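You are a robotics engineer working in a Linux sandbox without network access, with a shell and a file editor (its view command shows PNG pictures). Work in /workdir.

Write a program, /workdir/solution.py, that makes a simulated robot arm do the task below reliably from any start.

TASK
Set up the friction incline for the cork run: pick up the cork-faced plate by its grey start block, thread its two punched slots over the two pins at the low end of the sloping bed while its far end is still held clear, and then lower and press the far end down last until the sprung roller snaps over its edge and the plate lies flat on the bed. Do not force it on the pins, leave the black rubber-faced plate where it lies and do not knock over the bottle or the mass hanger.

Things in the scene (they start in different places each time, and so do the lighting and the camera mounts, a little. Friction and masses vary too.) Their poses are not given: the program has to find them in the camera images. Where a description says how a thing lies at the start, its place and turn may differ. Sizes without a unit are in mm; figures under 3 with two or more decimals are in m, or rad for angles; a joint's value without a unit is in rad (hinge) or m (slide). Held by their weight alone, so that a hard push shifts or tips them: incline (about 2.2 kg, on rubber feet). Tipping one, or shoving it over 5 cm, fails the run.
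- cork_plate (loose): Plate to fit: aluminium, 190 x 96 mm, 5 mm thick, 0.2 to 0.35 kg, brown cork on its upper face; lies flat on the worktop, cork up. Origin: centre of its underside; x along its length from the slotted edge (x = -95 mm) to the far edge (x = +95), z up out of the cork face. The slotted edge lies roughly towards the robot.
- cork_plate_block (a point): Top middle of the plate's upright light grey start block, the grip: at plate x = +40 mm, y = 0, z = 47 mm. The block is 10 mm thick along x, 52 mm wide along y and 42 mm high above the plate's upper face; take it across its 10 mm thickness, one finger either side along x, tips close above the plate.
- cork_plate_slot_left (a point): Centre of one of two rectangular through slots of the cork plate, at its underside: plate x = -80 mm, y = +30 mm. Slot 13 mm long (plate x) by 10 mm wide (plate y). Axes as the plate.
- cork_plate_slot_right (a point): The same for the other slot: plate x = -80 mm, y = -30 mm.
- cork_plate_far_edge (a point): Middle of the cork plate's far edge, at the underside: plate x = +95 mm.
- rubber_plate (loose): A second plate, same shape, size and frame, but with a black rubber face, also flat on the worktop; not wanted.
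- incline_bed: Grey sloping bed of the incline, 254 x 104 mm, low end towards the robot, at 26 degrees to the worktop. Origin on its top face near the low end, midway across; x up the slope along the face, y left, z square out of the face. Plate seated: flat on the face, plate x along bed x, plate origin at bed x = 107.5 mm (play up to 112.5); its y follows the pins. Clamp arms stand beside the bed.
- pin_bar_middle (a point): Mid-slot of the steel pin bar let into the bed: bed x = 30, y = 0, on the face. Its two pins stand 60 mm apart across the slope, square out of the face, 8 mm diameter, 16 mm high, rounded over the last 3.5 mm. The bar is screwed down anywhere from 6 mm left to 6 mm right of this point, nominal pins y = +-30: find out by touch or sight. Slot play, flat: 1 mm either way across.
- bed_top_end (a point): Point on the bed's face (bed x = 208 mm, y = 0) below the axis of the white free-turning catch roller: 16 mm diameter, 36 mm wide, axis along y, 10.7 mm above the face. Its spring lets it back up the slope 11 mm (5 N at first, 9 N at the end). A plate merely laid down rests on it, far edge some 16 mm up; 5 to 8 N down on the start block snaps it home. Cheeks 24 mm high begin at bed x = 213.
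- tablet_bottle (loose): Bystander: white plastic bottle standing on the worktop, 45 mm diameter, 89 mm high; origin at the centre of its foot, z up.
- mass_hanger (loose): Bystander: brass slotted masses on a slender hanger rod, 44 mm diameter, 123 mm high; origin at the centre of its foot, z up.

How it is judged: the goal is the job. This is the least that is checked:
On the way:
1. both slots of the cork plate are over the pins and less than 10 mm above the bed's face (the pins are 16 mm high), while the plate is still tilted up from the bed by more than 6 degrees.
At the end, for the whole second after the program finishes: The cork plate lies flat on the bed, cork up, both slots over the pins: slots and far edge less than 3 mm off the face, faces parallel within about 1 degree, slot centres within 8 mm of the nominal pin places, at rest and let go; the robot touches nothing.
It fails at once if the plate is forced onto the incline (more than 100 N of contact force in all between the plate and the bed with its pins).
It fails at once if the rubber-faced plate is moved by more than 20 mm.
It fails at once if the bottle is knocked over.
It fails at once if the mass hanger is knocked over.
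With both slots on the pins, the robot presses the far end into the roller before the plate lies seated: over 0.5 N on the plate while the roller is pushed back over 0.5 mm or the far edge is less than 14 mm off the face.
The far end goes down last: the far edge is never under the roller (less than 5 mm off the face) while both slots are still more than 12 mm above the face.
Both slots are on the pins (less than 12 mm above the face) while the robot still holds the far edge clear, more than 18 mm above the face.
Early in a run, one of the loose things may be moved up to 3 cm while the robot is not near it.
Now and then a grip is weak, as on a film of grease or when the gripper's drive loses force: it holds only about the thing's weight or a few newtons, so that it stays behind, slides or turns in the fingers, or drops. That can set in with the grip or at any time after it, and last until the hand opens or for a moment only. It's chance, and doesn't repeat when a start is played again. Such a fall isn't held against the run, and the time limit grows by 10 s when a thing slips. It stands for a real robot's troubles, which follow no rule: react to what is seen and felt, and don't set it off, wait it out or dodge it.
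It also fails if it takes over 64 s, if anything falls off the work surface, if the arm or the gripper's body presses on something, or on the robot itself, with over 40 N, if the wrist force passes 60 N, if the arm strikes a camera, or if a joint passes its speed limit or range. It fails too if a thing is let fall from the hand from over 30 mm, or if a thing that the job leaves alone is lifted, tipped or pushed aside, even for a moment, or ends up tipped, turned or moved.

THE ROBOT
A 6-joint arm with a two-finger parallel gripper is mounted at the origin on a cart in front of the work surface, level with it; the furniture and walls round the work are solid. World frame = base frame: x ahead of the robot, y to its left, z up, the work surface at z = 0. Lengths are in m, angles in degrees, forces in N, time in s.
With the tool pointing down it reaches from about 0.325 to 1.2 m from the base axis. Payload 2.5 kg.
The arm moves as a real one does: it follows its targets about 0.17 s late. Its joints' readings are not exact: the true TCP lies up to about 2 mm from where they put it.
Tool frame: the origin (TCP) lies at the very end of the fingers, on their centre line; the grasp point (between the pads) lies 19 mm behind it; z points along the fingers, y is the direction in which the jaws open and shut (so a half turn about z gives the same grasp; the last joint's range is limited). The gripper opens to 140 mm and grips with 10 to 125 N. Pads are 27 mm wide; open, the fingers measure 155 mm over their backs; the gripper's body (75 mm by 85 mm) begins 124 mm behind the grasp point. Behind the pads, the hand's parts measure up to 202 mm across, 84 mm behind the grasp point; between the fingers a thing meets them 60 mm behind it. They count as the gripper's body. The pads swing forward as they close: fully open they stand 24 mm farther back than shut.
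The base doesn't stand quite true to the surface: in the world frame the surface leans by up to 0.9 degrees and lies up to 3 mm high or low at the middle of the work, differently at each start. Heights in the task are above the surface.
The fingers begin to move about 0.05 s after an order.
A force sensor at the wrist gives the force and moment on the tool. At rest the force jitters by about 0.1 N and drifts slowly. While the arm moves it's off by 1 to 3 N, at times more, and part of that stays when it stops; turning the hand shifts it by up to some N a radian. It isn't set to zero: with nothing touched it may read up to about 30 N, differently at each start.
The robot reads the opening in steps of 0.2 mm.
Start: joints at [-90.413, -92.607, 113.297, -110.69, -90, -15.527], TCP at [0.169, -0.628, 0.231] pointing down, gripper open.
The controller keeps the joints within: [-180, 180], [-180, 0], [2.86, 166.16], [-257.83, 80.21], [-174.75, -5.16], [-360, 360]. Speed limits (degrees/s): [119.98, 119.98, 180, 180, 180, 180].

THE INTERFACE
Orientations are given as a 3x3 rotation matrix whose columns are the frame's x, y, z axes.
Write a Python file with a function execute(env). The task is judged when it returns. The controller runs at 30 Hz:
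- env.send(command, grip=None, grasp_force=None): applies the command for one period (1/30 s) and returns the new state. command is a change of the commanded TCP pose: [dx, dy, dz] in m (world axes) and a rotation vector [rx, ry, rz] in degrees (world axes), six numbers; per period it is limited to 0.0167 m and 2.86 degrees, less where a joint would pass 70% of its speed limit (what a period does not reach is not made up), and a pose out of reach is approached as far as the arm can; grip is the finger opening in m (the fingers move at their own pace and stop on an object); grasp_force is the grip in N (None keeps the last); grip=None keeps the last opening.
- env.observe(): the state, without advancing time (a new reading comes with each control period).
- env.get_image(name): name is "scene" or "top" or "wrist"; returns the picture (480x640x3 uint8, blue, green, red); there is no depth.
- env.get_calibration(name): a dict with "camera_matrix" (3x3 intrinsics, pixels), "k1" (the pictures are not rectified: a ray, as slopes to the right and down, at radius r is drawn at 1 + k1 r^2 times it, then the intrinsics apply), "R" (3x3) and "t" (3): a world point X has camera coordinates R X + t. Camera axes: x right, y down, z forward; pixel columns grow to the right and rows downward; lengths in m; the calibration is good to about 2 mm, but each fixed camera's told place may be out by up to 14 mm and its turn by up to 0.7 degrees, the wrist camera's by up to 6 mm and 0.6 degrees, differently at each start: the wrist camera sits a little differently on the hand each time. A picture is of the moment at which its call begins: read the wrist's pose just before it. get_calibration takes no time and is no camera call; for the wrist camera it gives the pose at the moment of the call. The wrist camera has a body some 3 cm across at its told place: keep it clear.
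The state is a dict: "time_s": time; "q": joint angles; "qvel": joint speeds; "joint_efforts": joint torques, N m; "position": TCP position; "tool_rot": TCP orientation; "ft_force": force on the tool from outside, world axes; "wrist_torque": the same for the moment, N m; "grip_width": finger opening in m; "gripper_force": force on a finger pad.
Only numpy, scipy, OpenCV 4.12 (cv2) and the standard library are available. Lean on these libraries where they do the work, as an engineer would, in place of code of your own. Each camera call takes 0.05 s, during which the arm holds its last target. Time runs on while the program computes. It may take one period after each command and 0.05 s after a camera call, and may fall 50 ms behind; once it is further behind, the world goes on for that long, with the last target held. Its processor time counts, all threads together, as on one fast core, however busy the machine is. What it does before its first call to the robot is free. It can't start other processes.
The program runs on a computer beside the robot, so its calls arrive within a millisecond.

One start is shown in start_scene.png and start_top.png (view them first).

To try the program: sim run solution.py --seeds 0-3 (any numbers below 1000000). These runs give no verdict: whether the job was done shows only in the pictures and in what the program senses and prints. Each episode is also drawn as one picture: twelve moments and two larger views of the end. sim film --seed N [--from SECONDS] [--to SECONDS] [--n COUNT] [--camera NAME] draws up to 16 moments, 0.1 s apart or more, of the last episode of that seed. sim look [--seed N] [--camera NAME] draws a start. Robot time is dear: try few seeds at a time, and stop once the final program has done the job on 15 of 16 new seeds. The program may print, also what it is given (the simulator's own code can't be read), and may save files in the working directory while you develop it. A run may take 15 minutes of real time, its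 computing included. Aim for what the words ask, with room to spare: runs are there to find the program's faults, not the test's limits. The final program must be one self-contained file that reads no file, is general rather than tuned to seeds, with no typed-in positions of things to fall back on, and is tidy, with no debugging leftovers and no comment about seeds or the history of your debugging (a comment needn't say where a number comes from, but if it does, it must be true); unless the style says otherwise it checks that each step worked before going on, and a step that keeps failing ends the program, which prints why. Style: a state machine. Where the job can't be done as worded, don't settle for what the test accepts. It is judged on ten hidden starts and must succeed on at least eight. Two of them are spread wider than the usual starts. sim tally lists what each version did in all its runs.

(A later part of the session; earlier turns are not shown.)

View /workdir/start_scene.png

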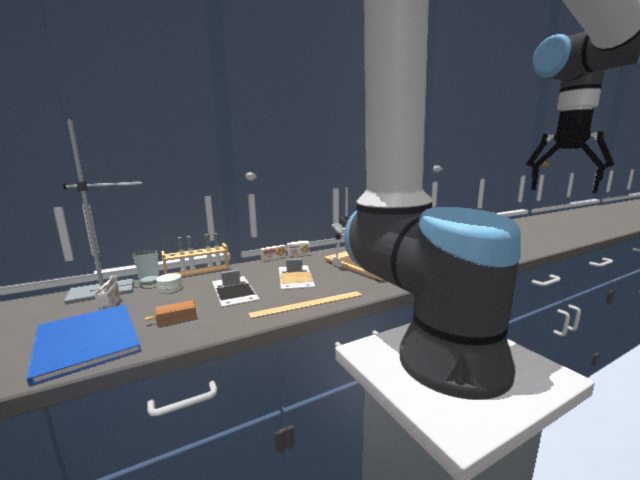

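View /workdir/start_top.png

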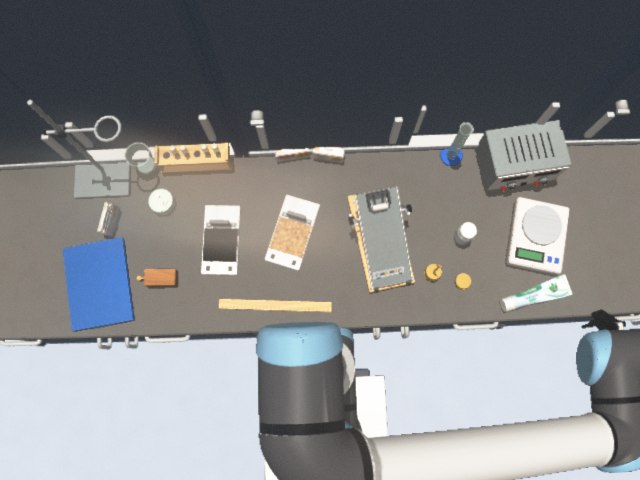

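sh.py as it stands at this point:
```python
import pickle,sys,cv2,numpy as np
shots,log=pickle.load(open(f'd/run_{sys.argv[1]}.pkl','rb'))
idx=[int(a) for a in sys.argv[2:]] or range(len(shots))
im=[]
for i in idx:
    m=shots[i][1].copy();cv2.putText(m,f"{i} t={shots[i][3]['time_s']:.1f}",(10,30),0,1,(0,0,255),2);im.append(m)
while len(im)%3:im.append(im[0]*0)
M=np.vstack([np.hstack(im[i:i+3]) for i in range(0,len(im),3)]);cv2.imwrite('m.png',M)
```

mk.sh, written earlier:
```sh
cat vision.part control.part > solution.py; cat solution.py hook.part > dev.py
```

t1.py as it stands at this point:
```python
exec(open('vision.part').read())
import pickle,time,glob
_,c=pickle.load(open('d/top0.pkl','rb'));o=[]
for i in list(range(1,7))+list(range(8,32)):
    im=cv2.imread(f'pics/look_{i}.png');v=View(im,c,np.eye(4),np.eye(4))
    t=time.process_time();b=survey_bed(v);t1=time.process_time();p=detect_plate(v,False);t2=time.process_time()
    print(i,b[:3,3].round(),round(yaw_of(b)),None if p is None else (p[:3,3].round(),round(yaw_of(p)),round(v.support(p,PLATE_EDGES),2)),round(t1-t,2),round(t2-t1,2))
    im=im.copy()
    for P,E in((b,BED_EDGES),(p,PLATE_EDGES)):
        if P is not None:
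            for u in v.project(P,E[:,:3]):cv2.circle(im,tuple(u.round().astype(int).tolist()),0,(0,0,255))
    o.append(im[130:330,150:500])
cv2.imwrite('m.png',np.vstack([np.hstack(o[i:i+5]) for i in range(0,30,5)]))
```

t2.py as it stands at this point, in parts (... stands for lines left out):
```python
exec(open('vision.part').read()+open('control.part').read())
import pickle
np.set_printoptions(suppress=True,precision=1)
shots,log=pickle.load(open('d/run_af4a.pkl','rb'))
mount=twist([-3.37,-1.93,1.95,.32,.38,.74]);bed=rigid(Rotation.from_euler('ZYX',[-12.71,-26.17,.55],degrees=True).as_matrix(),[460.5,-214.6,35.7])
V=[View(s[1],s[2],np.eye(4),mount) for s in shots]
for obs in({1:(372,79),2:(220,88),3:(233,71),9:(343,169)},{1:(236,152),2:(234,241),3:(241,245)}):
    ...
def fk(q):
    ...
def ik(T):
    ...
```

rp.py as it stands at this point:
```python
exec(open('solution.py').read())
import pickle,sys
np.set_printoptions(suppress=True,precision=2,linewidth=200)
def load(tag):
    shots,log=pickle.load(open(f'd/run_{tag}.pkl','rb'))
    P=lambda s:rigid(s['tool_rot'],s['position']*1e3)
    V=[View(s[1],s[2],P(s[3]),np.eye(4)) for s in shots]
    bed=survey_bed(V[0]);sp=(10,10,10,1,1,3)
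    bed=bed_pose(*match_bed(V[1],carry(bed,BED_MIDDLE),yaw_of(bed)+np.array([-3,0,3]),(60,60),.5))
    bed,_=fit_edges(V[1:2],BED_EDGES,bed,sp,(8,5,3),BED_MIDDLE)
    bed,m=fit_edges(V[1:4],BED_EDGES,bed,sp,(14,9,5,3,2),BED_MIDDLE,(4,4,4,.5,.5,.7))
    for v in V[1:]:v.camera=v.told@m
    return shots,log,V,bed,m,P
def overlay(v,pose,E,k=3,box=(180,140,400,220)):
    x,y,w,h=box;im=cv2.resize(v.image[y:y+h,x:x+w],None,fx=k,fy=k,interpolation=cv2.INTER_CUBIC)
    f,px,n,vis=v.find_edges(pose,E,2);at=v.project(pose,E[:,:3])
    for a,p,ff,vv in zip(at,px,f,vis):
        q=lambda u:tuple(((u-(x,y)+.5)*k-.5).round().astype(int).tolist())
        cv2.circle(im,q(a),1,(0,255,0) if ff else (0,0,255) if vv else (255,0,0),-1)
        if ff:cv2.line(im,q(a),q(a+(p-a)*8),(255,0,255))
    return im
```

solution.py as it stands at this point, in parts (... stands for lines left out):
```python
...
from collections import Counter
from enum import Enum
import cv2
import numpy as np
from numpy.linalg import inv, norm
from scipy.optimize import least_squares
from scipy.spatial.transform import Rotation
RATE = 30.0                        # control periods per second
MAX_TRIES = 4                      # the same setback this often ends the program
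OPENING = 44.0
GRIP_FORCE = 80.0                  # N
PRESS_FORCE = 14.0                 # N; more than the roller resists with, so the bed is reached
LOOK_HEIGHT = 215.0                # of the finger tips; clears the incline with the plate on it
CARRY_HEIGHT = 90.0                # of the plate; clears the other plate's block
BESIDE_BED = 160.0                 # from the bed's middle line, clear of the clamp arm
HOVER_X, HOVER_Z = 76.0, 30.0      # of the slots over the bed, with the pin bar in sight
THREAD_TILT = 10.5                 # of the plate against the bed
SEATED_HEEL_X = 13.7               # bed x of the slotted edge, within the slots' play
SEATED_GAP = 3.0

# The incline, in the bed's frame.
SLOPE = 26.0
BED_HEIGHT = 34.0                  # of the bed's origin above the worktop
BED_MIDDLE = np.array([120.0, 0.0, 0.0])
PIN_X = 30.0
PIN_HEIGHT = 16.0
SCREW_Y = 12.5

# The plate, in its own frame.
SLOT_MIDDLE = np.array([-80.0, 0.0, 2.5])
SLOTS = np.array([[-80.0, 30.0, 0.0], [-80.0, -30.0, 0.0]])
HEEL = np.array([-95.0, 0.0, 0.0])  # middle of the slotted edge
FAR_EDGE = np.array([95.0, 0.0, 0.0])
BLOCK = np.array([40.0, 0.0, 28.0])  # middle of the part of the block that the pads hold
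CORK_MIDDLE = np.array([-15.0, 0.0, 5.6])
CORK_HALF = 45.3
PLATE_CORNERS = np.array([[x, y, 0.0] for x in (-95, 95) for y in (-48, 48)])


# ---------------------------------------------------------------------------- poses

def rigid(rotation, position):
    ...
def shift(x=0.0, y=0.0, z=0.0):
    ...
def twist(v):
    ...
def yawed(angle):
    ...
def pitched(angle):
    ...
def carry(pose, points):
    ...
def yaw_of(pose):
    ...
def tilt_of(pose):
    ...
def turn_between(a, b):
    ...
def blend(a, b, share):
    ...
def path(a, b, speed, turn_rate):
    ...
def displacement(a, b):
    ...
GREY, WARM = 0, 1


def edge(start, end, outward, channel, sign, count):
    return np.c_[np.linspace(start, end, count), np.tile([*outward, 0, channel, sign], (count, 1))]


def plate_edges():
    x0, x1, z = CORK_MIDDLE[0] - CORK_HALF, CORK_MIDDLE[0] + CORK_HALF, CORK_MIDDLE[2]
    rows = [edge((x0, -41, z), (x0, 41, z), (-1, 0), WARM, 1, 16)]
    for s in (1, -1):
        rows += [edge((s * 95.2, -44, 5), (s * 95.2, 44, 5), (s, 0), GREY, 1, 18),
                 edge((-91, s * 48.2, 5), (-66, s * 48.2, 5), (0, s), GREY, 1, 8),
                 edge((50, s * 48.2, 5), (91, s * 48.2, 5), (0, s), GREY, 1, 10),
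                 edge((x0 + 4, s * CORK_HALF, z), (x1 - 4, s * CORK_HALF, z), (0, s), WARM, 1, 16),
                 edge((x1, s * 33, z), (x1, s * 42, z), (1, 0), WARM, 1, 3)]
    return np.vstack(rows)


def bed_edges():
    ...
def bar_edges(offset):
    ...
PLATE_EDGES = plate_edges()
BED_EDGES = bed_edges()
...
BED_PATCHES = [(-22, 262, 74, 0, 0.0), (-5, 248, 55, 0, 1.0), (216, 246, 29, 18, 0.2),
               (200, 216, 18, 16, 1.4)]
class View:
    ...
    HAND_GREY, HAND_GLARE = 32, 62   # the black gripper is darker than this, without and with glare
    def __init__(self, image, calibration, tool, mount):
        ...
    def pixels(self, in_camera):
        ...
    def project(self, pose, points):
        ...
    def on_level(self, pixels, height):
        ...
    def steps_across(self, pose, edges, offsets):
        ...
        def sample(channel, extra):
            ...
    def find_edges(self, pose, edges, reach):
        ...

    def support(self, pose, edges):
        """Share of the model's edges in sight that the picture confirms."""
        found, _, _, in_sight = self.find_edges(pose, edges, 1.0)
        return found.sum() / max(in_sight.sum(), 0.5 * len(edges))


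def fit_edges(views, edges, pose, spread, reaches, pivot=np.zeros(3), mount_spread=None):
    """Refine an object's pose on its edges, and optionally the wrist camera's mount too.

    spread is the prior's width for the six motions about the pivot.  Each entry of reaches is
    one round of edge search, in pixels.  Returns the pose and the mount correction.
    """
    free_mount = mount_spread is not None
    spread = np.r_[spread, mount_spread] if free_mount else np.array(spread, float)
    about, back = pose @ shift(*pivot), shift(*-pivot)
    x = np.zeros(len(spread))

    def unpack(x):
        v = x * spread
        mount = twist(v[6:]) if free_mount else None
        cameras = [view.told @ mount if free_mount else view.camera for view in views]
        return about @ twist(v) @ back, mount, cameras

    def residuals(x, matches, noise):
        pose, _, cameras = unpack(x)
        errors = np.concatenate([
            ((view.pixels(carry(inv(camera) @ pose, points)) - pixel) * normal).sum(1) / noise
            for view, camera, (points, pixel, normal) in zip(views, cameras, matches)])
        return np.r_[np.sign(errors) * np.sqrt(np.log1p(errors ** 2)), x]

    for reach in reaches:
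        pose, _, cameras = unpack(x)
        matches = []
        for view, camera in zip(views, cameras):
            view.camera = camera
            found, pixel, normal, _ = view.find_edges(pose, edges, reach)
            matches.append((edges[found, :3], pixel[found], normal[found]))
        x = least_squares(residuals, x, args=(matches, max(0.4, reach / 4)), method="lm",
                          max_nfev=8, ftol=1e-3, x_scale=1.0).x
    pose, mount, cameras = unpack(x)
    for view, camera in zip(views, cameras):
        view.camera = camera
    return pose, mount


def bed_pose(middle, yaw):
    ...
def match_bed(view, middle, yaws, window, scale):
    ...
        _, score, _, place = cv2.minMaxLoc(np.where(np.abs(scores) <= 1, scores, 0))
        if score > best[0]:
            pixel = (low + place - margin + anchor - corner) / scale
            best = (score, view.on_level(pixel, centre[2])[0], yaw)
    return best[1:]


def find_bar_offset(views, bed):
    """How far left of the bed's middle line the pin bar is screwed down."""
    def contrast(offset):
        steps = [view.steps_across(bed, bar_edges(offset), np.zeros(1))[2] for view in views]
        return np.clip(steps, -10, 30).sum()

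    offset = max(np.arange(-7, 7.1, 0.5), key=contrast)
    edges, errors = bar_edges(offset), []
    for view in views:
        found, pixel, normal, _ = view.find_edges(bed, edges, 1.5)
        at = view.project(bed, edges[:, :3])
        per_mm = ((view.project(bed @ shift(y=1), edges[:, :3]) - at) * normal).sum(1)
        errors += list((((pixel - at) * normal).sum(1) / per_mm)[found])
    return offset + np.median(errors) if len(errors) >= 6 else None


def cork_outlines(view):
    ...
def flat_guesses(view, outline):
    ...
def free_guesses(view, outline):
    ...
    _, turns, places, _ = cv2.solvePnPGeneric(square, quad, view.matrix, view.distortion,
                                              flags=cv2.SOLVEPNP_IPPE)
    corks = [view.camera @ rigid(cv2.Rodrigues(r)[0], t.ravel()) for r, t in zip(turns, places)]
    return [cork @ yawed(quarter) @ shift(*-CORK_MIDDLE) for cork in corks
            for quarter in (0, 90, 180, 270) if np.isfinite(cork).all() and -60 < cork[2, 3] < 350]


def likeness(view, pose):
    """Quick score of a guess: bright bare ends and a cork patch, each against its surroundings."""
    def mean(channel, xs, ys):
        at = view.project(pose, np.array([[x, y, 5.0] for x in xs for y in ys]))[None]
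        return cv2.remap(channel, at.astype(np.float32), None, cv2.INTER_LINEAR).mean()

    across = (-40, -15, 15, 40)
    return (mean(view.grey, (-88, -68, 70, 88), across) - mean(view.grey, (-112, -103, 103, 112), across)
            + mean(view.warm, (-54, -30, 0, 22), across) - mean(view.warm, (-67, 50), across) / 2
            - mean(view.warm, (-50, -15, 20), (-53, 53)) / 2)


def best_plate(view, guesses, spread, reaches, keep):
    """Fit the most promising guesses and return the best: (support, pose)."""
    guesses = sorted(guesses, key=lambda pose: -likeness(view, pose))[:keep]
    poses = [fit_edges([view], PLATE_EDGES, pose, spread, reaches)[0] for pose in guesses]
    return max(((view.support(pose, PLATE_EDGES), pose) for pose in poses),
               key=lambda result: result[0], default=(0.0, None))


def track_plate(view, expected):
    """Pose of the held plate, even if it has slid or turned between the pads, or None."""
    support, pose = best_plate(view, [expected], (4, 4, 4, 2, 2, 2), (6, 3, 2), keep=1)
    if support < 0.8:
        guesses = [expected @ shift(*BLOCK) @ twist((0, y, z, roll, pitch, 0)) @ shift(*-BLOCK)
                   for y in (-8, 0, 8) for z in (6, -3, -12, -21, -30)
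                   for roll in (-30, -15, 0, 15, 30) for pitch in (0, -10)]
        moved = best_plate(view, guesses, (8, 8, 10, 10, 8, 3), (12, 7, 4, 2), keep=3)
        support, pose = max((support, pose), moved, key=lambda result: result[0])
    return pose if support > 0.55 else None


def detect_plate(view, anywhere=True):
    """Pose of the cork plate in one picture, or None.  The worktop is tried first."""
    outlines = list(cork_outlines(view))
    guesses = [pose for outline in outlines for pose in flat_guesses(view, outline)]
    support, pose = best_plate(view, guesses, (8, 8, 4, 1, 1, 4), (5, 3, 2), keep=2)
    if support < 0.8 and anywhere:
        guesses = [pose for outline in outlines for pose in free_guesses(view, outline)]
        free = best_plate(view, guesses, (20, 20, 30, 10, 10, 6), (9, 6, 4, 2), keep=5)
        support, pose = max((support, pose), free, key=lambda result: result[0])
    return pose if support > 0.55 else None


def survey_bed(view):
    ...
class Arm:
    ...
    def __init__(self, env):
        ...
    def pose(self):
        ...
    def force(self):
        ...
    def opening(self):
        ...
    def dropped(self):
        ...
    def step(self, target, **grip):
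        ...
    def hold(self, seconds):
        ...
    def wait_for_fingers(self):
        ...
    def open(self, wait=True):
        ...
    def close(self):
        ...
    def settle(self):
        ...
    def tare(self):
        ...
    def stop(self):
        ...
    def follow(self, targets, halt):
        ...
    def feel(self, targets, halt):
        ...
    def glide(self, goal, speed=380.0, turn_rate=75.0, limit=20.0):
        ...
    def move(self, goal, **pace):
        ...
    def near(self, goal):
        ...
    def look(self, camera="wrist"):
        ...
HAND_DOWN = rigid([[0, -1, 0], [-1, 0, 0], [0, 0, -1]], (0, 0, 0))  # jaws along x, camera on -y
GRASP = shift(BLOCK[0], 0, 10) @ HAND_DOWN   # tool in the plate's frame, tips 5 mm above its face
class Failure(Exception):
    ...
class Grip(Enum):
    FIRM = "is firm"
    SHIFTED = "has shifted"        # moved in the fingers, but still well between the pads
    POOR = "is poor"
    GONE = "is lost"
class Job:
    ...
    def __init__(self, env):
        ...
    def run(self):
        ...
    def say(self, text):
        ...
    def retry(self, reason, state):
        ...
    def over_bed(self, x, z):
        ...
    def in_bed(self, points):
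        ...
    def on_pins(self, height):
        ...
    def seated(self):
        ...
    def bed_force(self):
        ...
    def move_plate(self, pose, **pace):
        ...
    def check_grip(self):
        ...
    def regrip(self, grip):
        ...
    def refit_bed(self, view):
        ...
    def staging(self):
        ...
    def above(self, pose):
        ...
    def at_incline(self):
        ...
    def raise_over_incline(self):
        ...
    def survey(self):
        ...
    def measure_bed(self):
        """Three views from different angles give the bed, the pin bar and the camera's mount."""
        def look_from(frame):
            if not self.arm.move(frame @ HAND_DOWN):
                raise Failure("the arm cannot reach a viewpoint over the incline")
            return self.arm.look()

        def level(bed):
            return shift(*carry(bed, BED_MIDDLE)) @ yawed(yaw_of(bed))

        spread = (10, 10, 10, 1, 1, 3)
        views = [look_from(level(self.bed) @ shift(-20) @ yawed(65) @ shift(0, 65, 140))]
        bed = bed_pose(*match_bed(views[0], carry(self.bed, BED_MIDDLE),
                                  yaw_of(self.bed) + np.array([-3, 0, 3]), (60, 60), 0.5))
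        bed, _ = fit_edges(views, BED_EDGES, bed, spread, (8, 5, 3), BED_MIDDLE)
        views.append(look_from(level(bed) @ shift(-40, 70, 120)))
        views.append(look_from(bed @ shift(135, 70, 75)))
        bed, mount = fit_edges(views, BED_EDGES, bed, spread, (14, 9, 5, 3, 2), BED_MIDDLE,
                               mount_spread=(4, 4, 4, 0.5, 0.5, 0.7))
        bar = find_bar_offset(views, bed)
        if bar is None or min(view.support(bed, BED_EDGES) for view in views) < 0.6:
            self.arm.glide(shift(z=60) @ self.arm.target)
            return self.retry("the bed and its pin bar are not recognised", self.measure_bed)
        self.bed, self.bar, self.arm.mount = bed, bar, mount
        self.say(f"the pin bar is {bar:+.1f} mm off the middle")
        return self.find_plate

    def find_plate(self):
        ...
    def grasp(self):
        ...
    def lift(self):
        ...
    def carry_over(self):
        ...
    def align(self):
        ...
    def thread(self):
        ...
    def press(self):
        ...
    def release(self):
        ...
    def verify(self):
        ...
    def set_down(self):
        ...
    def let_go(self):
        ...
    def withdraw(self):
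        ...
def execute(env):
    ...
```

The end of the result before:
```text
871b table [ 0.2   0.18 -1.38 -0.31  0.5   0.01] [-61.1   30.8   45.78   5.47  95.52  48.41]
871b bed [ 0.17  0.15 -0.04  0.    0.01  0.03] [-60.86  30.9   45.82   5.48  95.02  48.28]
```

```bash
cd /workdir; python3 - <<'E'
v=open('vision.part').read()
v=v.replace("[-15.0, 0.0, 5.6]","[-15.0, 0.0, 5.4]").replace("CORK_HALF = 45.3","CORK_HALF = 45.9")
v=v.replace("edge((x1, s * 33, z), (x1, s * 42, z), (1, 0), WARM, 1, 3)","edge((x1, s * 30, z), (x1, s * 42, z), (1, 0), WARM, 1, 6)")
v=v.replace("s * 95.2","s * 95.1")
v=v.replace('''    support, pose = best_plate(view, [expected], (4, 4, 4, 2, 2, 2), (6, 3, 2), keep=1)
''','''    support, pose = best_plate(view, [expected], (2, 2, 2, 1, 1, 1), (3, 2), keep=1)
''')
v=v.replace('''        moved = best_plate(view, guesses, (8, 8, 10, 10, 8, 3), (12, 7, 4, 2), keep=3)
        support, pose = max((support, pose), moved, key=lambda result: result[0])
''','''        moved = best_plate(view, guesses, (8, 8, 10, 10, 8, 3), (12, 7, 4, 2), keep=3)
        if moved[0] > support + 0.05:
            support, pose = moved
''').replace("for z in (6, -3, -12, -21, -30)","for z in (6, 0, -7, -14, -22, -30)")
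open('vision.part','w').write(v)
E
sh mk.sh
cat > t5.py <<'E'
exec(open('rp.py').read())
import time
for tag in sys.argv[1:]:
    shots,log,V,bed,m,P=load(tag)
    p=detect_plate(V[4]);p,_=fit_edges(V[4:6],PLATE_EDGES,p,(5,5,5,3,3,2),(6,3,2))
    ih=inv(V[6].tool)@p
    for i in range(6,15):
        p=track_plate(V[i],V[i].tool@ih if i<14 else p);ih=inv(V[i].tool)@p;d=GRASP@ih
        print(i,d[:3,3],turn_between(np.eye(4),d),carry(inv(bed)@p,np.array([HEEL,FAR_EDGE])).ravel(),round(V[i].support(p,PLATE_EDGES),2))
        if i in(7,9,10):
            rng=np.random.default_rng(i);bad=0;t=time.process_time()
            for k in range(20):
                w=rng.uniform(-1,1,6)*[0,6,12,25,3,0]*rng.uniform(0,1)**.5;w[2]=-abs(w[2])*2
                q=track_plate(V[i],p@shift(*BLOCK)@inv(twist(w))@shift(*-BLOCK))
                if q is None or displacement(p,q)[0]>1 or displacement(p,q)[1]>1:bad+=1;print('   ',w,None if q is None else displacement(p,q))
            print('  bad',bad,(time.process_time()-t)/20)
E
python3 t5.py 871b
```

```text
6 [ 0.33  0.16 -0.36] [-0.84  0.17 -0.54] [ 104.96  358.46  -91.54  267.75  301.93 -171.57] 0.99
7 [ 0.55  0.09 -0.52] [-0.96 -0.11 -0.5 ] [ 112.99  358.21  -74.25  276.19  301.81 -153.52] 1.0
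    [ 0.    2.97 -4.78  8.61 -1.75  0.  ] (np.float64(3.534852931874586), np.float64(8.640285617578215))
    [  0.    -1.19 -18.9    3.7    0.52   0.  ] (np.float64(3.825294516824022), np.float64(9.246713987917685))
  bad 2 0.24297519119999994
8 [ 0.53  0.09 -0.51] [-0.87 -0.17 -0.48] [143.03 358.29 -11.57 306.32 301.92 -90.7 ] 0.99
9 [ 0.39  0.24 -0.93] [-0.81  0.25 -0.5 ] [ 57.87 158.23  48.05 245.55 158.4   77.67] 0.88
    [ 0.   -2.37 -4.59 12.87  1.2   0.  ] (np.float64(6.165203910666265), np.float64(1.6895444333580025))
    [  0.     4.36 -17.38  14.25   1.84   0.  ] (np.float64(6.009855025065336), np.float64(1.6661612884866814))
    [ 0.   -1.31 -7.44  6.24  0.49  0.  ] (np.float64(6.0284485391628655), np.float64(1.6689324143252413))
    [  0.    -4.01 -18.57 -12.59   1.33   0.  ] (np.float64(6.219507119037128), np.float64(1.7048233548780272))
    [ 0.    0.53 -0.62 -5.99 -0.49  0.  ] (np.float64(0.5981630034836773), np.float64(1.7435936486764028))
    [ 0.    0.01 -0.48 10.6   0.4   0.  ] (np.float64(5.763938143001325), np.float64(1.6458485659321735))
  bad 6 0.24085601344999996
10 [ 0.43  0.27 -0.61] [-1.26  0.04 -0.44] [ 60.52  -0.89  25.57 248.49  -0.72  53.27] 0.95
  bad 0 0.21798220489999992
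11 [ 0.46  0.29 -0.66] [-1.1   0.12 -0.48] [ 16.52  -1.5   22.64 204.14  -1.42  52.67] 0.99
12 [-0.06  0.44 -0.24] [-0.97  0.64 -0.53] [ 15.75  -1.44   0.46 203.53  -1.66  29.44] 0.93
13 [ 0.18  0.78 -0.47] [-0.37  0.35 -0.54] [ 14.64  -1.17  -0.05 204.64  -1.13  -0.11] 0.92
14 [ -0.77   0.45 -65.87] [-0.24  0.59 -0.52] [ 13.58  -1.49  -0.33 203.58  -1.38  -0.8 ] 0.95
```

```bash
cd /workdir; python3 - <<'E'
v=open('vision.part').read()
v=v.replace('''def plate_edges():
''','''def plate_edges():
    """Outline, cork patch, and the two rims of each slot that are nearer the wrist camera."""
''')
v=v.replace('''                 edge((-91, s * 48.2, 5), (-66, s * 48.2, 5), (0, s), GREY, 1, 8),
''','''                 edge((-92, s * 48.2, 5), (-65, s * 48.2, 5), (0, s), GREY, 1, 12),
                 edge((-73.5, s * 30 - 3, 5), (-73.5, s * 30 + 3, 5), (1, 0), GREY, -1, 6),
                 edge((-83, s * 30 - 5, 5), (-76, s * 30 - 5, 5), (0, -1), GREY, -1, 6),
''')
a=v.index('def track_plate');b=v.index('def detect_plate')
v=v[:a]+'''def track_plate(view, expected):
    """Pose of the held plate, even if it has slid or turned between the pads, or None."""
    support, pose = best_plate(view, [expected], (2, 2, 2, 1, 1, 1), (3, 2), keep=1)
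    if support < 0.88:
        guesses = [expected @ shift(*BLOCK) @ twist((0, y, z, roll, pitch, 0)) @ shift(*-BLOCK)
                   for y in (-7, 0, 7) for z in (6, 0, -7, -14, -22, -30)
                   for roll in (-30, -20, -10, 0, 10, 20, 30) for pitch in (0, -10)]
        moved = best_plate(view, guesses, (8, 8, 10, 10, 8, 3), (10, 6, 3, 2), keep=3)
        if moved[0] > support + 0.05:
            support, pose = moved
    return pose if support > 0.55 else None


'''+v[b:]
a=v.index('def likeness');b=v.index('def track_plate')
v=v[:a]+'''def likeness(view, poses):
    """Quick scores of guesses: bright bare ends and a cork patch against their surroundings."""
    in_camera = inv(view.camera) @ np.array(poses)

    def mean(channel, xs, ys):
        points = np.array([[x, y, 5.0, 1.0] for x in xs for y in ys])
        at = view.pixels((points @ in_camera.transpose(0, 2, 1))[..., :3])
        return cv2.remap(channel, at.astype(np.float32), None, cv2.INTER_LINEAR).mean(1)

    across = (-41, -15, 15, 41)
    metal = mean(view.grey, (-90, -67, 70, 89), across) - mean(view.grey, (-110, -101, 101, 110), across)
    around = (mean(view.warm, (-66, 50), across) + mean(view.warm, (-55, -15, 20), (-52, 52))) / 2
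    return metal + mean(view.warm, (-56, -30, 0, 25), across) - around


def best_plate(view, guesses, spread, reaches, keep):
    """Fit the most promising guesses and return the best: (support, pose)."""
    if not guesses:
        return 0.0, None
    poses = [fit_edges([view], PLATE_EDGES, guesses[i], spread, reaches)[0]
             for i in np.argsort(-likeness(view, guesses))[:keep]]
    return max(((view.support(pose, PLATE_EDGES), pose) for pose in poses),
               key=lambda result: result[0])


'''+v[b:]
open('vision.part','w').write(v)
E
sh mk.sh; sed -i 's/if i in(7,9,10)/if i in(7,9,10,11,12)/;s/range(20)/range(30)/' t5.py; python3 t5.py 871b; python3 t1.py | awk '{print $NF, $(NF-2)}' | tr '\n' ' '
```

```text
6 [ 0.35  0.14 -0.48] [-0.8   0.19 -0.5 ] [ 104.91  358.39  -91.63  267.7   301.96 -171.72] 0.99
7 [ 0.57  0.09 -0.65] [-0.92 -0.08 -0.48] [ 112.97  358.18  -74.33  276.14  301.82 -153.7 ] 0.99
  bad 0 0.1639244925
8 [ 0.56  0.1  -0.64] [-0.87 -0.14 -0.48] [143.03 358.28 -11.65 306.27 301.93 -90.88] 0.99
9 [ 0.4   0.22 -1.09] [-0.91  0.27 -0.48] [ 57.9  158.17  47.93 245.59 158.42  77.48] 0.88
  bad 0 0.23590107914999997
10 [ 0.46  0.29 -0.7 ] [-1.18  0.06 -0.44] [ 60.55  -0.87  25.53 248.53  -0.71  53.15] 0.95
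    [-0.   -2.19 -2.    7.5  -0.61 -0.  ] (np.float64(0.7957944024435537), np.float64(1.7016354968204035))
  bad 1 0.18277826380000003
11 [ 0.46  0.25 -0.81] [-1.19  0.13 -0.43] [ 16.54  -1.61  22.51 204.16  -1.39  52.5 ] 0.98
    [ -0.     3.6  -14.8   14.78  -0.61  -0.  ] None
  bad 1 0.2018766911
12 [-0.08  0.43 -0.47] [-1.06  0.71 -0.49] [ 15.76  -1.51   0.33 203.57  -1.61  29.1 ] 0.93
    [ -0.     2.63 -15.17  19.27  -1.3    0.  ] None
  bad 1 0.17327334165000002
13 [ 0.19  0.76 -0.64] [-0.41  0.4  -0.51] [ 14.64  -1.25  -0.13 204.64  -1.09  -0.37] 0.94
14 [ -0.76   0.44 -66.04] [-0.19  0.58 -0.48] [ 13.59  -1.57  -0.52 203.59  -1.32  -0.95] 0.93
0.05 np.float64(1.0)) 0.05 np.float64(1.0)) 0.05 np.float64(1.0)) 0.05 np.float64(1.0)) 0.04 np.float64(1.0)) 0.05 np.float64(1.0)) 0.05 np.float64(1.0)) 0.05 np.float64(1.0)) 0.05 np.float64(1.0)) 0.05 np.float64(1.0)) 0.05 np.float64(1.0)) 0.07 np.float64(1.0)) 0.05 np.float64(1.0)) 0.05 np.float64(1.0)) 0.05 np.float64(1.0)) 0.05 np.float64(1.0)) 0.05 np.float64(1.0)) 0.05 np.float64(1.0)) 0.06 np.float64(1.0)) 0.05 np.float64(1.0)) 0.04 np.float64(1.0)) 0.07 np.float64(1.0)) 0.05 np.float64(1.0)) 0.05 np.float64(1.0)) 0.05 np.float64(1.0)) 0.09 np.float64(1.0)) 0.09 np.float64(1.0)) 0.05 np.float64(1.0)) 0.08 np.float64(1.0)) 0.09 np.float64(1.0))
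```

```bash
cd /workdir; sed -i 's/(10, 6, 3, 2), keep=3)/(10, 6, 3, 2), keep=4)/; s/^SEATED_GAP = 3.0/SEATED_GAP = 4.0                   # a far edge seen lower than this is under the roller/' vision.part; sh mk.sh
cat > br.py <<'E'
import sys,re
t=sys.stdin.read();open('last.txt','w').write(t)
for b in re.split(r'(?m)^(?=seed \d+: )',t):
    L=[l for l in b.splitlines() if 'drawn' not in l]
    if re.search('setback|FAILED|SHIFTED|POOR|GONE|Error',b) or 'done:' not in b: print('\n'.join(L))
    else: print('\n'.join(l for l in L if re.search(r'^seed|peaks|threaded|done|tag|pin bar',l)))
E
sim run dev.py --seeds 5-12 | python3 br.py
```

```text

seed 5: ran (28.49 s, 0.68 s of it while the program computed)
  peaks (forces smoothed over 0.04 s; joint_speed as a share of its limit): {'wrist_N': 18.02, 'joint_speed': 0.46}
  printed:
      0.0 s  survey
      0.1 s  measure_bed
      5.9 s  the pin bar is -5.3 mm off the middle
      5.9 s  find_plate
      7.6 s  grasp
             10.3 FIRM [ 0.4 -0.  -0.1] [-0.1  0.2 -0.4] sup 1.01 w 7.6 gf 80 slot [ 24.5 253.  -53.3] F [ 2.  -0.1  2.9]
     10.3 s  lift
             11.0 SHIFTED [  0.5  -0.1 -19.7] [-0.3  0.3 -0.4] sup 0.99 w 9.4 gf 10 slot [ 24.7 253.1 -53.2] F [ 0.5  0.1 -1.1]
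     11.0 s  setback: the grip has shifted
     11.0 s  set_down
     11.0 s  let_go
     12.3 s  find_plate
     13.5 s  grasp
             16.1 FIRM [ 0.4 -0.1 -0.2] [-0.3  0.1 -0.4] sup 1.00 w 7.6 gf 80 slot [ 25.3 253.7 -53.8] F [ 2.  -0.1  3.3]
     16.1 s  lift
             16.9 FIRM [ 0.6 -0.1 -0.3] [ 0.  -0.3 -0.4] sup 1.01 w 7.6 gf 79 slot [ 33.7 253.8 -36.7] F [-0.8 -0.2 -2.6]
     16.9 s  carry_over
             17.7 FIRM [ 0.6 -0.  -0.3] [-0.1 -0.3 -0.4] sup 0.99 w 7.6 gf 79 slot [ 64.4 255.4  25.6] F [-0.9 -0.  -3.2]
             19.0 FIRM [ 0.6  0.  -0.1] [-0.2 -0.2 -0.4] sup 1.00 w 7.6 gf 79 slot [ 72.2 155.   49.9] F [-2.1 -0.  -2.7]
     19.0 s  align
             20.2 FIRM [ 0.6  0.2 -0.2] [-0.2 -0.2 -0.4] sup 0.98 w 7.6 gf 79 slot [76.  -4.5 29.7] F [-2.  -0.1 -2.7]
     20.2 s  thread
             21.2 FIRM [ 0.5  0.1 -0.3] [-0.2 -0.2 -0.5] sup 0.96 w 7.6 gf 79 slot [30.3 -5.  23.8] F [-1.8 -0.1 -2.7]
             23.1 FIRM [0.  0.2 0.2] [-0.3  0.6 -0.2] sup 0.86 w 7.6 gf 80 slot [29.5 -5.6  3.2] F [0.2 0.2 4.2]
     23.1 s  threaded: slots 3.3 mm and far edge 33 mm above the face
     23.1 s  press
             25.7 FIRM [-0.1 -0.1  0.2] [-0.3  0.7 -0.5] sup 0.88 w 7.6 gf 81 slot [28.2 -5.7  0.3] F [-2.3  2.4 13.1]
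     25.7 s  release
     27.1 s  verify
     27.1 s  done: the plate is seated, slots +0.3 mm and far edge -0.3 mm off the face
    tag db45 max q3 149.7 end 27.0833
seed 6: ran (23.1 s, 0.45 s of it while the program computed)
  peaks (forces smoothed over 0.04 s; joint_speed as a share of its limit): {'wrist_N': 19.32, 'joint_speed': 0.62}
      5.4 s  the pin bar is +5.7 mm off the middle
     17.9 s  threaded: slots 3.0 mm and far edge 33 mm above the face
     21.7 s  done: the plate is seated, slots -0.4 mm and far edge -1.7 mm off the face
    tag b5e6 max q3 153.0 end 21.6917
seed 7: ran (23.0 s, 0.62 s of it while the program computed)
  peaks (forces smoothed over 0.04 s; joint_speed as a share of its limit): {'wrist_N': 16.77, 'joint_speed': 0.45}
      6.1 s  the pin bar is -2.4 mm off the middle
     18.0 s  threaded: slots 2.5 mm and far edge 32 mm above the face
     21.6 s  done: the plate is seated, slots -0.5 mm and far edge -0.4 mm off the face
    tag 1775 max q3 153.7 end 21.65
seed 8: ran (23.76 s, 0.57 s of it while the program computed)
  peaks (forces smoothed over 0.04 s; joint_speed as a share of its limit): {'wrist_N': 21.24, 'joint_speed': 0.68}
      5.7 s  the pin bar is +4.4 mm off the middle
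     18.5 s  threaded: slots 3.1 mm and far edge 33 mm above the face
     22.4 s  done: the plate is seated, slots +0.0 mm and far edge -0.6 mm off the face
    tag ad83 max q3 153.3 end 22.4083
seed 9: ran (24.29 s, 0.61 s of it while the program computed)
  peaks (forces smoothed over 0.04 s; joint_speed as a share of its limit): {'wrist_N': 25.18, 'joint_speed': 0.47}
      5.9 s  the pin bar is +2.7 mm off the middle
     19.1 s  threaded: slots 3.2 mm and far edge 33 mm above the face
     22.9 s  done: the plate is seated, slots +0.1 mm and far edge -0.3 mm off the face
    tag 3fb3 max q3 148.2 end 22.8833
seed 10: ran (23.27 s, 0.53 s of it while the program computed)
  peaks (forces smoothed over 0.04 s; joint_speed as a share of its limit): {'wrist_N': 15.65, 'joint_speed': 0.47}
  printed:
      0.0 s  survey
      0.1 s  measure_bed
      5.9 s  the pin bar is -4.2 mm off the middle
      5.9 s  find_plate
      8.2 s  grasp
             10.9 SHIFTED [11.3 -0.2 -4.4] [ 0.4 -1.9 -0.8] sup 0.99 w 7.8 gf 80 slot [-43.4 401.8 -24. ] F [1.3 0.3 2.3]
     10.9 s  lift
             11.7 FIRM [11.2 -0.2 -4.4] [ 0.4 -1.8 -0.7] sup 1.00 w 7.8 gf 79 slot [-34.9 401.7  -6.2] F [-1.5  0.2 -2.7]
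     11.7 s  carry_over
             12.6 FIRM [11.2 -0.3 -4.3] [ 0.4 -1.9 -0.7] sup 1.00 w 7.8 gf 80 slot [ -3.  402.7  55.7] F [-1.6  0.  -2.7]
             14.1 FIRM [11.1 -0.1 -4.2] [ 0.2 -1.8 -0.7] sup 0.94 w 7.8 gf 80 slot [ 72.1 156.2  49.7] F [-1.4 -0.1 -3.1]
     14.1 s  align
             15.3 FIRM [11.1 -0.  -4.3] [ 0.5 -1.8 -0.7] sup 1.00 w 7.8 gf 80 slot [76.  -3.7 29.9] F [-1.4  0.1 -3.3]
     15.3 s  thread
             16.2 FIRM [11.1 -0.1 -4.4] [ 0.6 -1.8 -0.7] sup 1.00 w 7.8 gf 80 slot [30.4 -4.  23.8] F [-1.1  0.1 -3.1]
             18.0 FIRM [10.5  0.1 -4. ] [ 0.6 -1.  -0.7] sup 0.95 w 7.8 gf 80 slot [29.5 -3.9  5.5] F [1.1 0.1 4.5]
     18.0 s  threaded: slots 5.6 mm and far edge 35 mm above the face
     18.0 s  press
             20.6 FIRM [10.4  0.1 -3.9] [ 0.3 -0.8 -0.7] sup 0.92 w 7.8 gf 81 slot [27.8 -3.8  0.7] F [-1.9  1.1 10.8]
     20.6 s  release
     21.9 s  verify
     21.9 s  done: the plate is seated, slots +0.5 mm and far edge -1.4 mm off the face
    tag be4a max q3 151.8 end 21.925
seed 11: ran (23.33 s, 0.52 s of it while the program computed)
  peaks (forces smoothed over 0.04 s; joint_speed as a share of its limit): {'wrist_N': 21.23, 'joint_speed': 0.57}
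      5.4 s  the pin bar is -4.2 mm off the middle
     18.0 s  threaded: slots 2.8 mm and far edge 33 mm above the face
     22.0 s  done: the plate is seated, slots +0.1 mm and far edge -1.2 mm off the face
    tag 821c max q3 154.4 end 21.9833
seed 12: ran (22.85 s, 0.27 s of it while the program computed)
  peaks (forces smoothed over 0.04 s; joint_speed as a share of its limit): {'wrist_N': 26.63, 'joint_speed': 0.45}
      5.8 s  the pin bar is -1.8 mm off the middle
     17.7 s  threaded: slots 2.8 mm and far edge 32 mm above the face
     21.5 s  done: the plate is seated, slots -0.1 mm and far edge -1.1 mm off the face
    tag 94da max q3 156.0 end 21.5
```

```bash
cd /workdir; cat > t6.py <<'E'
exec(open('rp.py').read())
for tag in sys.argv[1:]:
    shots,log,V,bed,m,P=load(tag);print(tag,bed[:3,3],m[:3,3],turn_between(np.eye(4),m),[round(v.support(bed,BED_EDGES),2) for v in V[1:4]],(inv(V[1].tool)@V[1].told)[:3,3], (inv(V[1].tool)@V[1].camera)[:3,3])
E
python3 t6.py be4a db45 b5e6 1775 ad83 3fb3 821c 94da; python3 sh.py be4a 1 2 3 4 5 6 7 10 14
```

View /workdir/m.png

```text
be4a [ 450.94 -161.81   30.77] [-1.89  3.94  3.12] [-0.15 -1.19  0.61] [np.float64(0.88), np.float64(0.97), np.float64(0.91)] [  65.34   -9.14 -224.06] [  60.86  -11.03 -221.78]
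db45 [ 456.59 -177.61   31.87] [-2.45  5.25 -0.74] [0.06 0.01 0.17] [np.float64(0.99), np.float64(0.99), np.float64(0.97)] [  65.34   -9.15 -224.06] [  60.35  -11.6  -225.82]
b5e6 [ 347.58 -243.96   38.44] [-2.12 -0.45  5.07] [ 0.26 -0.03  0.81] [np.float64(0.98), np.float64(0.98), np.float64(1.0)] [  65.34   -9.13 -224.07] [  64.78  -11.24 -219.01]
1775 [ 431.18 -133.64   34.47] [1.71 1.26 2.05] [ 0.49 -0.25  0.74] [np.float64(1.0), np.float64(0.97), np.float64(0.97)] [  65.33   -9.13 -224.07] [  63.69   -7.42 -222.32]
ad83 [ 382.84 -189.26   35.66] [ 1.68 -0.34  1.45] [ 0.28 -0.26  0.21] [np.float64(0.98), np.float64(0.97), np.float64(1.0)] [  65.35   -9.13 -224.07] [  65.41   -7.45 -222.58]
3fb3 [ 460.24 -197.94   35.93] [-2.68  0.27  2.84] [-0.11 -0.15  0.44] [np.float64(0.97), np.float64(0.97), np.float64(0.99)] [  65.34   -9.14 -224.11] [  64.52  -11.82 -221.37]
821c [ 336.44 -257.74   33.21] [-1.79 -2.82 -2.31] [ 0.25 -0.46  0.47] [np.float64(0.94), np.float64(0.94), np.float64(0.97)] [  65.34   -9.13 -224.07] [  68.56  -10.92 -225.78]
94da [ 403.44 -139.21   36.1 ] [-0.91  1.74  5.14] [0.2  0.26 0.34] [np.float64(1.0), np.float64(0.98), np.float64(0.99)] [  65.37   -9.13 -224.08] [  62.65  -10.05 -219.39]
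```

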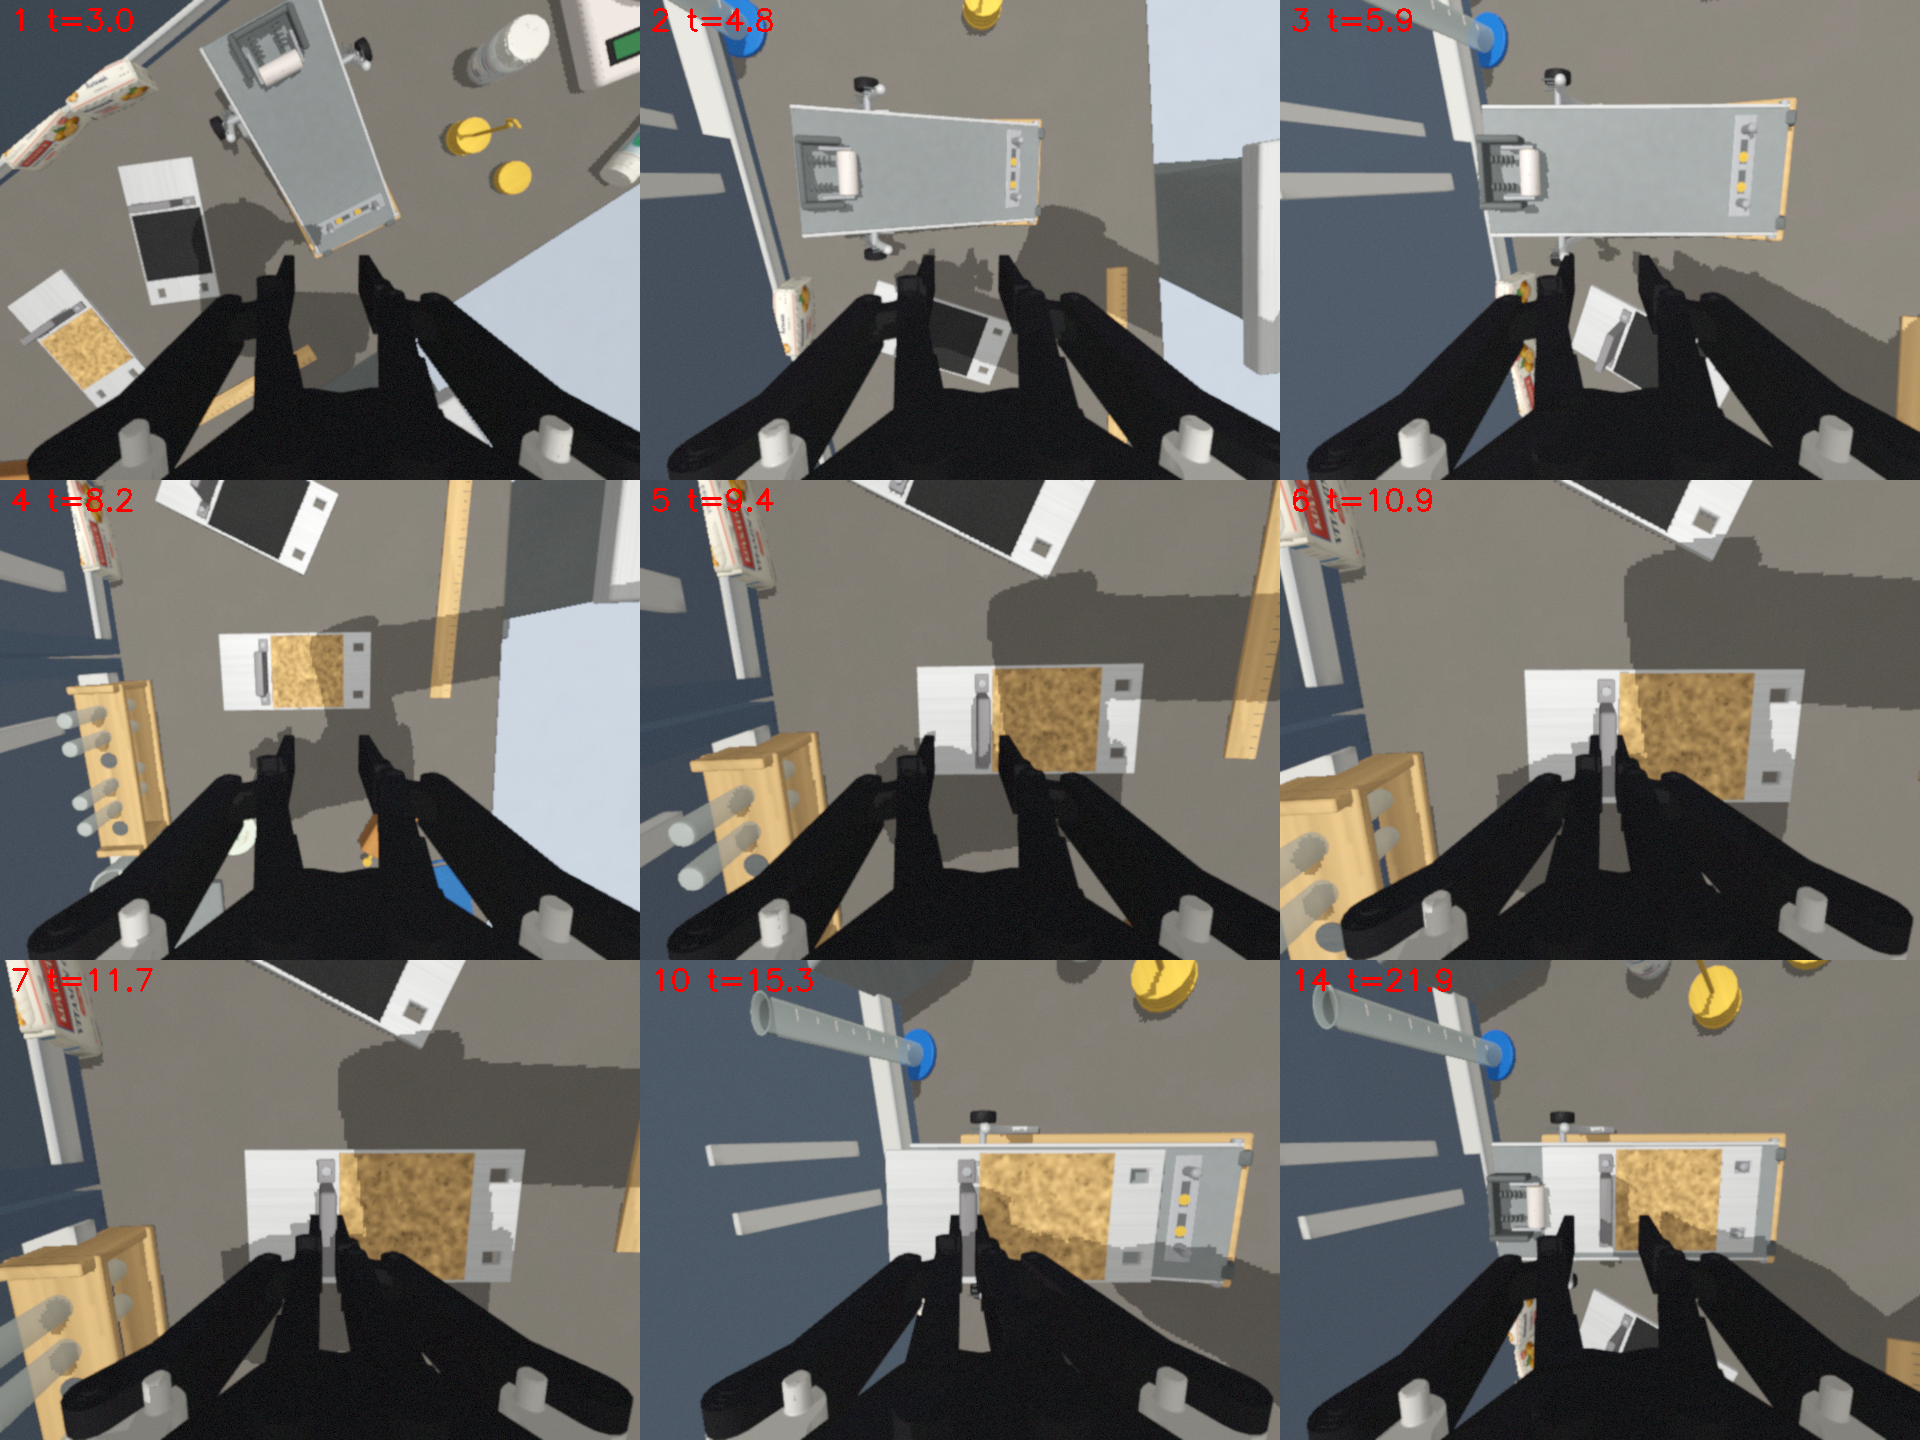

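```bash
cd /workdir; python3 - <<'E'
v=open('vision.part').read()
v=v.replace('''pivot=np.zeros(3), mount_spread=None):''','''pivot=np.zeros(3), mount_spread=None, seeds=None):''')
v=v.replace('''    one round of edge search, in pixels.  Returns the pose and the mount correction.
''','''    one round of edge search, in pixels; the first starts from seeds, one pose per view, if they
    are given.  Returns the pose and the mount correction.
''')
v=v.replace('''        for view, camera in zip(views, cameras):
            view.camera = camera
            found, pixel, normal, _ = view.find_edges(pose, edges, reach)
            matches.append((edges[found, :3], pixel[found], normal[found]))
        x = least_squares(residuals, x, args=(matches, max(0.4, reach / 4)), method="lm",
                          max_nfev=8, ftol=1e-3, x_scale=1.0).x
''','''        for view, camera, start in zip(views, cameras, seeds or [pose] * len(views)):
            if not seeds:
                view.camera = camera
            found, pixel, normal, _ = view.find_edges(start, edges, reach)
            matches.append((edges[found, :3], pixel[found], normal[found]))
        x = least_squares(residuals, x, args=(matches, 4.0 if seeds else max(0.4, reach / 4)),
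                          method="lm", max_nfev=8, ftol=1e-3, x_scale=1.0).x
        seeds = None
''')
v=v.replace('''def find_bar_offset''','''def bed_in_view(view, bed):
    """Pose of the bed as one wrist picture has it: slide it onto the screws, then fit the edges."""
    def grid(half_x, half_y):
        return np.mgrid[-half_x:half_x + 1, -half_y:half_y + 1].astype(np.float32)

    reach = 25
    x, y = grid(9 + reach, 22 + reach)
    at = view.project(bed, np.dstack([PIN_X + x, y, 0 * x])).astype(np.float32)
    warmth = cv2.remap(view.warm / (view.grey + 10), at, None, cv2.INTER_LINEAR)
    x, y = grid(9, 22)
    screws = (np.hypot(x, np.abs(y) - SCREW_Y) < 4).astype(np.float32)
    dy, dx = cv2.minMaxLoc(cv2.matchTemplate(warmth, screws, cv2.TM_CCOEFF_NORMED))[3]
    return fit_edges([view], BED_EDGES, bed @ shift(dx - reach, dy - reach), (2, 2, 10, 1.5, 1.5, 3),
                     (10, 6, 3, 2), np.array([PIN_X, 0.0, 0.0]))[0]


def find_bar_offset''')
open('vision.part','w').write(v)
c=open('control.part').read()
c=c.replace('''        spread = (10, 10, 10, 1, 1, 3)
''','')
c=c.replace('''        bed, _ = fit_edges(views, BED_EDGES, bed, spread, (8, 5, 3), BED_MIDDLE)
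''','''        bed = bed_in_view(views[0], bed)
''')
c=c.replace('''        bed, mount = fit_edges(views, BED_EDGES, bed, spread, (14, 9, 5, 3, 2), BED_MIDDLE,
                               mount_spread=(4, 4, 4, 0.5, 0.5, 0.7))
''','''        seeds = [bed] + [bed_in_view(view, bed) for view in views[1:]]
        bed, mount = fit_edges(views, BED_EDGES, bed, (10, 10, 10, 1, 1, 3), (2, 4, 2, 2), BED_MIDDLE,
                               mount_spread=(4, 4, 4, 0.5, 0.5, 0.7), seeds=seeds)
''')
open('control.part','w').write(c)
r=open('rp.py').read()
r=r.replace("bed,_=fit_edges(V[1:2],BED_EDGES,bed,sp,(8,5,3),BED_MIDDLE)","bed=bed_in_view(V[1],bed);seeds=[bed]+[bed_in_view(v,bed) for v in V[2:4]];print('   ',[round(float(v.support(s,BED_EDGES)),2) for v,s in zip(V[1:],seeds)],[carry(inv(bed)@s,np.array([30.,0,0])) for s in seeds[1:]])")
r=r.replace("(14,9,5,3,2),BED_MIDDLE,(4,4,4,.5,.5,.7))","(2,4,2,2),BED_MIDDLE,(4,4,4,.5,.5,.7),seeds)")
open('rp.py','w').write(r)
E
sh mk.sh; python3 t6.py be4a db45 b5e6 1775 ad83 3fb3 821c 94da 871b
```

```text
    [0.99, 0.97, 0.95] [array([21.  ,  5.05,  4.06]), array([22.28,  4.09,  5.84])]
be4a [ 450.92 -161.77   30.88] [-1.98  3.76  3.06] [-0.18 -1.18  0.65] [np.float64(0.88), np.float64(0.97), np.float64(0.89)] [  65.34   -9.14 -224.06] [  61.05  -11.12 -221.81]
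    [0.99, 0.99, 0.97] [array([25.06, -0.8 ,  2.11]), array([25.65, -1.07,  1.13])]
db45 [ 456.58 -177.62   31.89] [-2.43  5.25 -0.75] [0.06 0.01 0.17] [np.float64(0.99), np.float64(0.99), np.float64(0.97)] [  65.34   -9.15 -224.06] [  60.35  -11.57 -225.82]
    [0.98, 0.98, 1.0] [array([30.24,  2.03, -0.61]), array([28.04,  0.59, -0.19])]
b5e6 [ 347.57 -243.96   38.45] [-2.13 -0.44  5.08] [ 0.27 -0.02  0.8 ] [np.float64(0.98), np.float64(0.98), np.float64(1.0)] [  65.34   -9.13 -224.07] [  64.77  -11.25 -219.  ]
    [1.0, 0.97, 0.96] [array([31.91, -0.07, -1.52]), array([31.8 , -1.83,  0.19])]
1775 [ 431.18 -133.64   34.48] [1.73 1.27 2.05] [ 0.5  -0.25  0.75] [np.float64(0.99), np.float64(0.97), np.float64(0.96)] [  65.33   -9.13 -224.07] [  63.68   -7.4  -222.32]
    [0.98, 0.97, 1.0] [array([31.7 ,  1.1 , -1.19]), array([31.32,  0.3 , -0.61])]
ad83 [ 382.84 -189.24   35.62] [ 1.73 -0.37  1.46] [ 0.28 -0.27  0.21] [np.float64(0.98), np.float64(0.97), np.float64(1.0)] [  65.35   -9.13 -224.07] [  65.43   -7.4  -222.56]
    [0.97, 0.97, 0.98] [array([26.98,  2.13,  1.49]), array([25.83,  1.7 ,  1.2 ])]
3fb3 [ 460.24 -197.93   35.89] [-2.68  0.28  2.87] [-0.11 -0.15  0.44] [np.float64(0.97), np.float64(0.97), np.float64(0.99)] [  65.34   -9.14 -224.11] [  64.51  -11.83 -221.35]
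    [0.94, 0.94, 0.97] [array([31.69,  6.71, -1.5 ]), array([32.65,  5.75, -2.56])]
821c [ 336.43 -257.73   33.21] [-1.76 -2.85 -2.32] [ 0.24 -0.46  0.47] [np.float64(0.94), np.float64(0.94), np.float64(0.97)] [  65.34   -9.13 -224.07] [  68.59  -10.9  -225.78]
    [1.0, 0.98, 0.99] [array([29.44, -2.04,  0.02]), array([27.11, -2.74,  0.75])]
94da [ 403.43 -139.2    36.14] [-0.96  1.72  5.11] [0.2  0.27 0.35] [np.float64(1.0), np.float64(0.98), np.float64(0.99)] [  65.37   -9.13 -224.08] [  62.67  -10.09 -219.41]
    [0.99, 0.98, 0.98] [array([34.65, -2.32, -2.49]), array([34.47, -3.55, -0.07])]
871b [ 425.35 -185.12   35.92] [ 3.56 -1.64  1.35] [0.25 0.   0.77] [np.float64(0.99), np.float64(0.98), np.float64(0.99)] [  65.35   -9.13 -224.05] [  66.69   -5.57 -222.41]
```

```bash
cd /workdir; cat > t7.py <<'E'
exec(open('rp.py').read())
shots,log,V,bed,m,P=load('be4a')
m=twist([3.4,3.8,3,0,0,.5])
for v in V[1:]:v.camera=v.told@m
for i in(1,2,3,14):
    b=bed_in_view(V[i],bed) if i<4 else fit_edges([V[i]],BED_EDGES,b,(5,5,5,1,1,1),(5,3,2))[0]
    print(i,b[:3,3],Rotation.from_matrix(b[:3,:3]).as_euler('ZYX',degrees=True),shots[i][3]['qvel'])
for i in(0,1,4,5):
    p=detect_plate(V[i]);print(i,p[:3,3],yaw_of(p))
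b=survey_bed(V[0]);b=fit_edges(V[:1],BED_EDGES,b,(9,9,2,.3,.3,3),(3,2,1))[0];print(b[:3,3],yaw_of(b))
E
python3 t7.py; sim film --seed 10 --from 2 --to 5.5 --n 8 --camera top
```

```text
    [0.99, 0.97, 0.95] [array([21.  ,  5.05,  4.06]), array([22.28,  4.09,  5.84])]
1 [ 443.82 -173.77   31.33] [ -9.28 -25.62   0.57] [ 0.52  0.14 -0.04 -0.13  0.09  0.23]
2 [ 437.49 -161.52   31.04] [ -9.23 -25.83   0.54] [ 0.04 -0.06 -0.03 -0.02  0.04  0.6 ]
3 [ 439.13 -162.26   31.81] [ -9.12 -25.71   0.82] [-0.17 -0.04  0.23 -0.39  0.19  0.  ]
14 [ 440.11 -162.57   31.77] [ -9.19 -25.64   1.52] [-0.13 -0.22 -0.04  0.47  0.02 -0.06]
0 [539.63 235.35   3.43] -2.2762566394547687
1 [537.84 233.36  -0.8 ] -2.090232039906884
4 [542.96 236.43  -2.84] -2.0256211456454785
5 [542.61 235.54  -3.09] -1.9872561232523513
[ 445.71 -171.09   33.55] -9.250823849583176
picture: /workdir/pics/part_0_10.png
```

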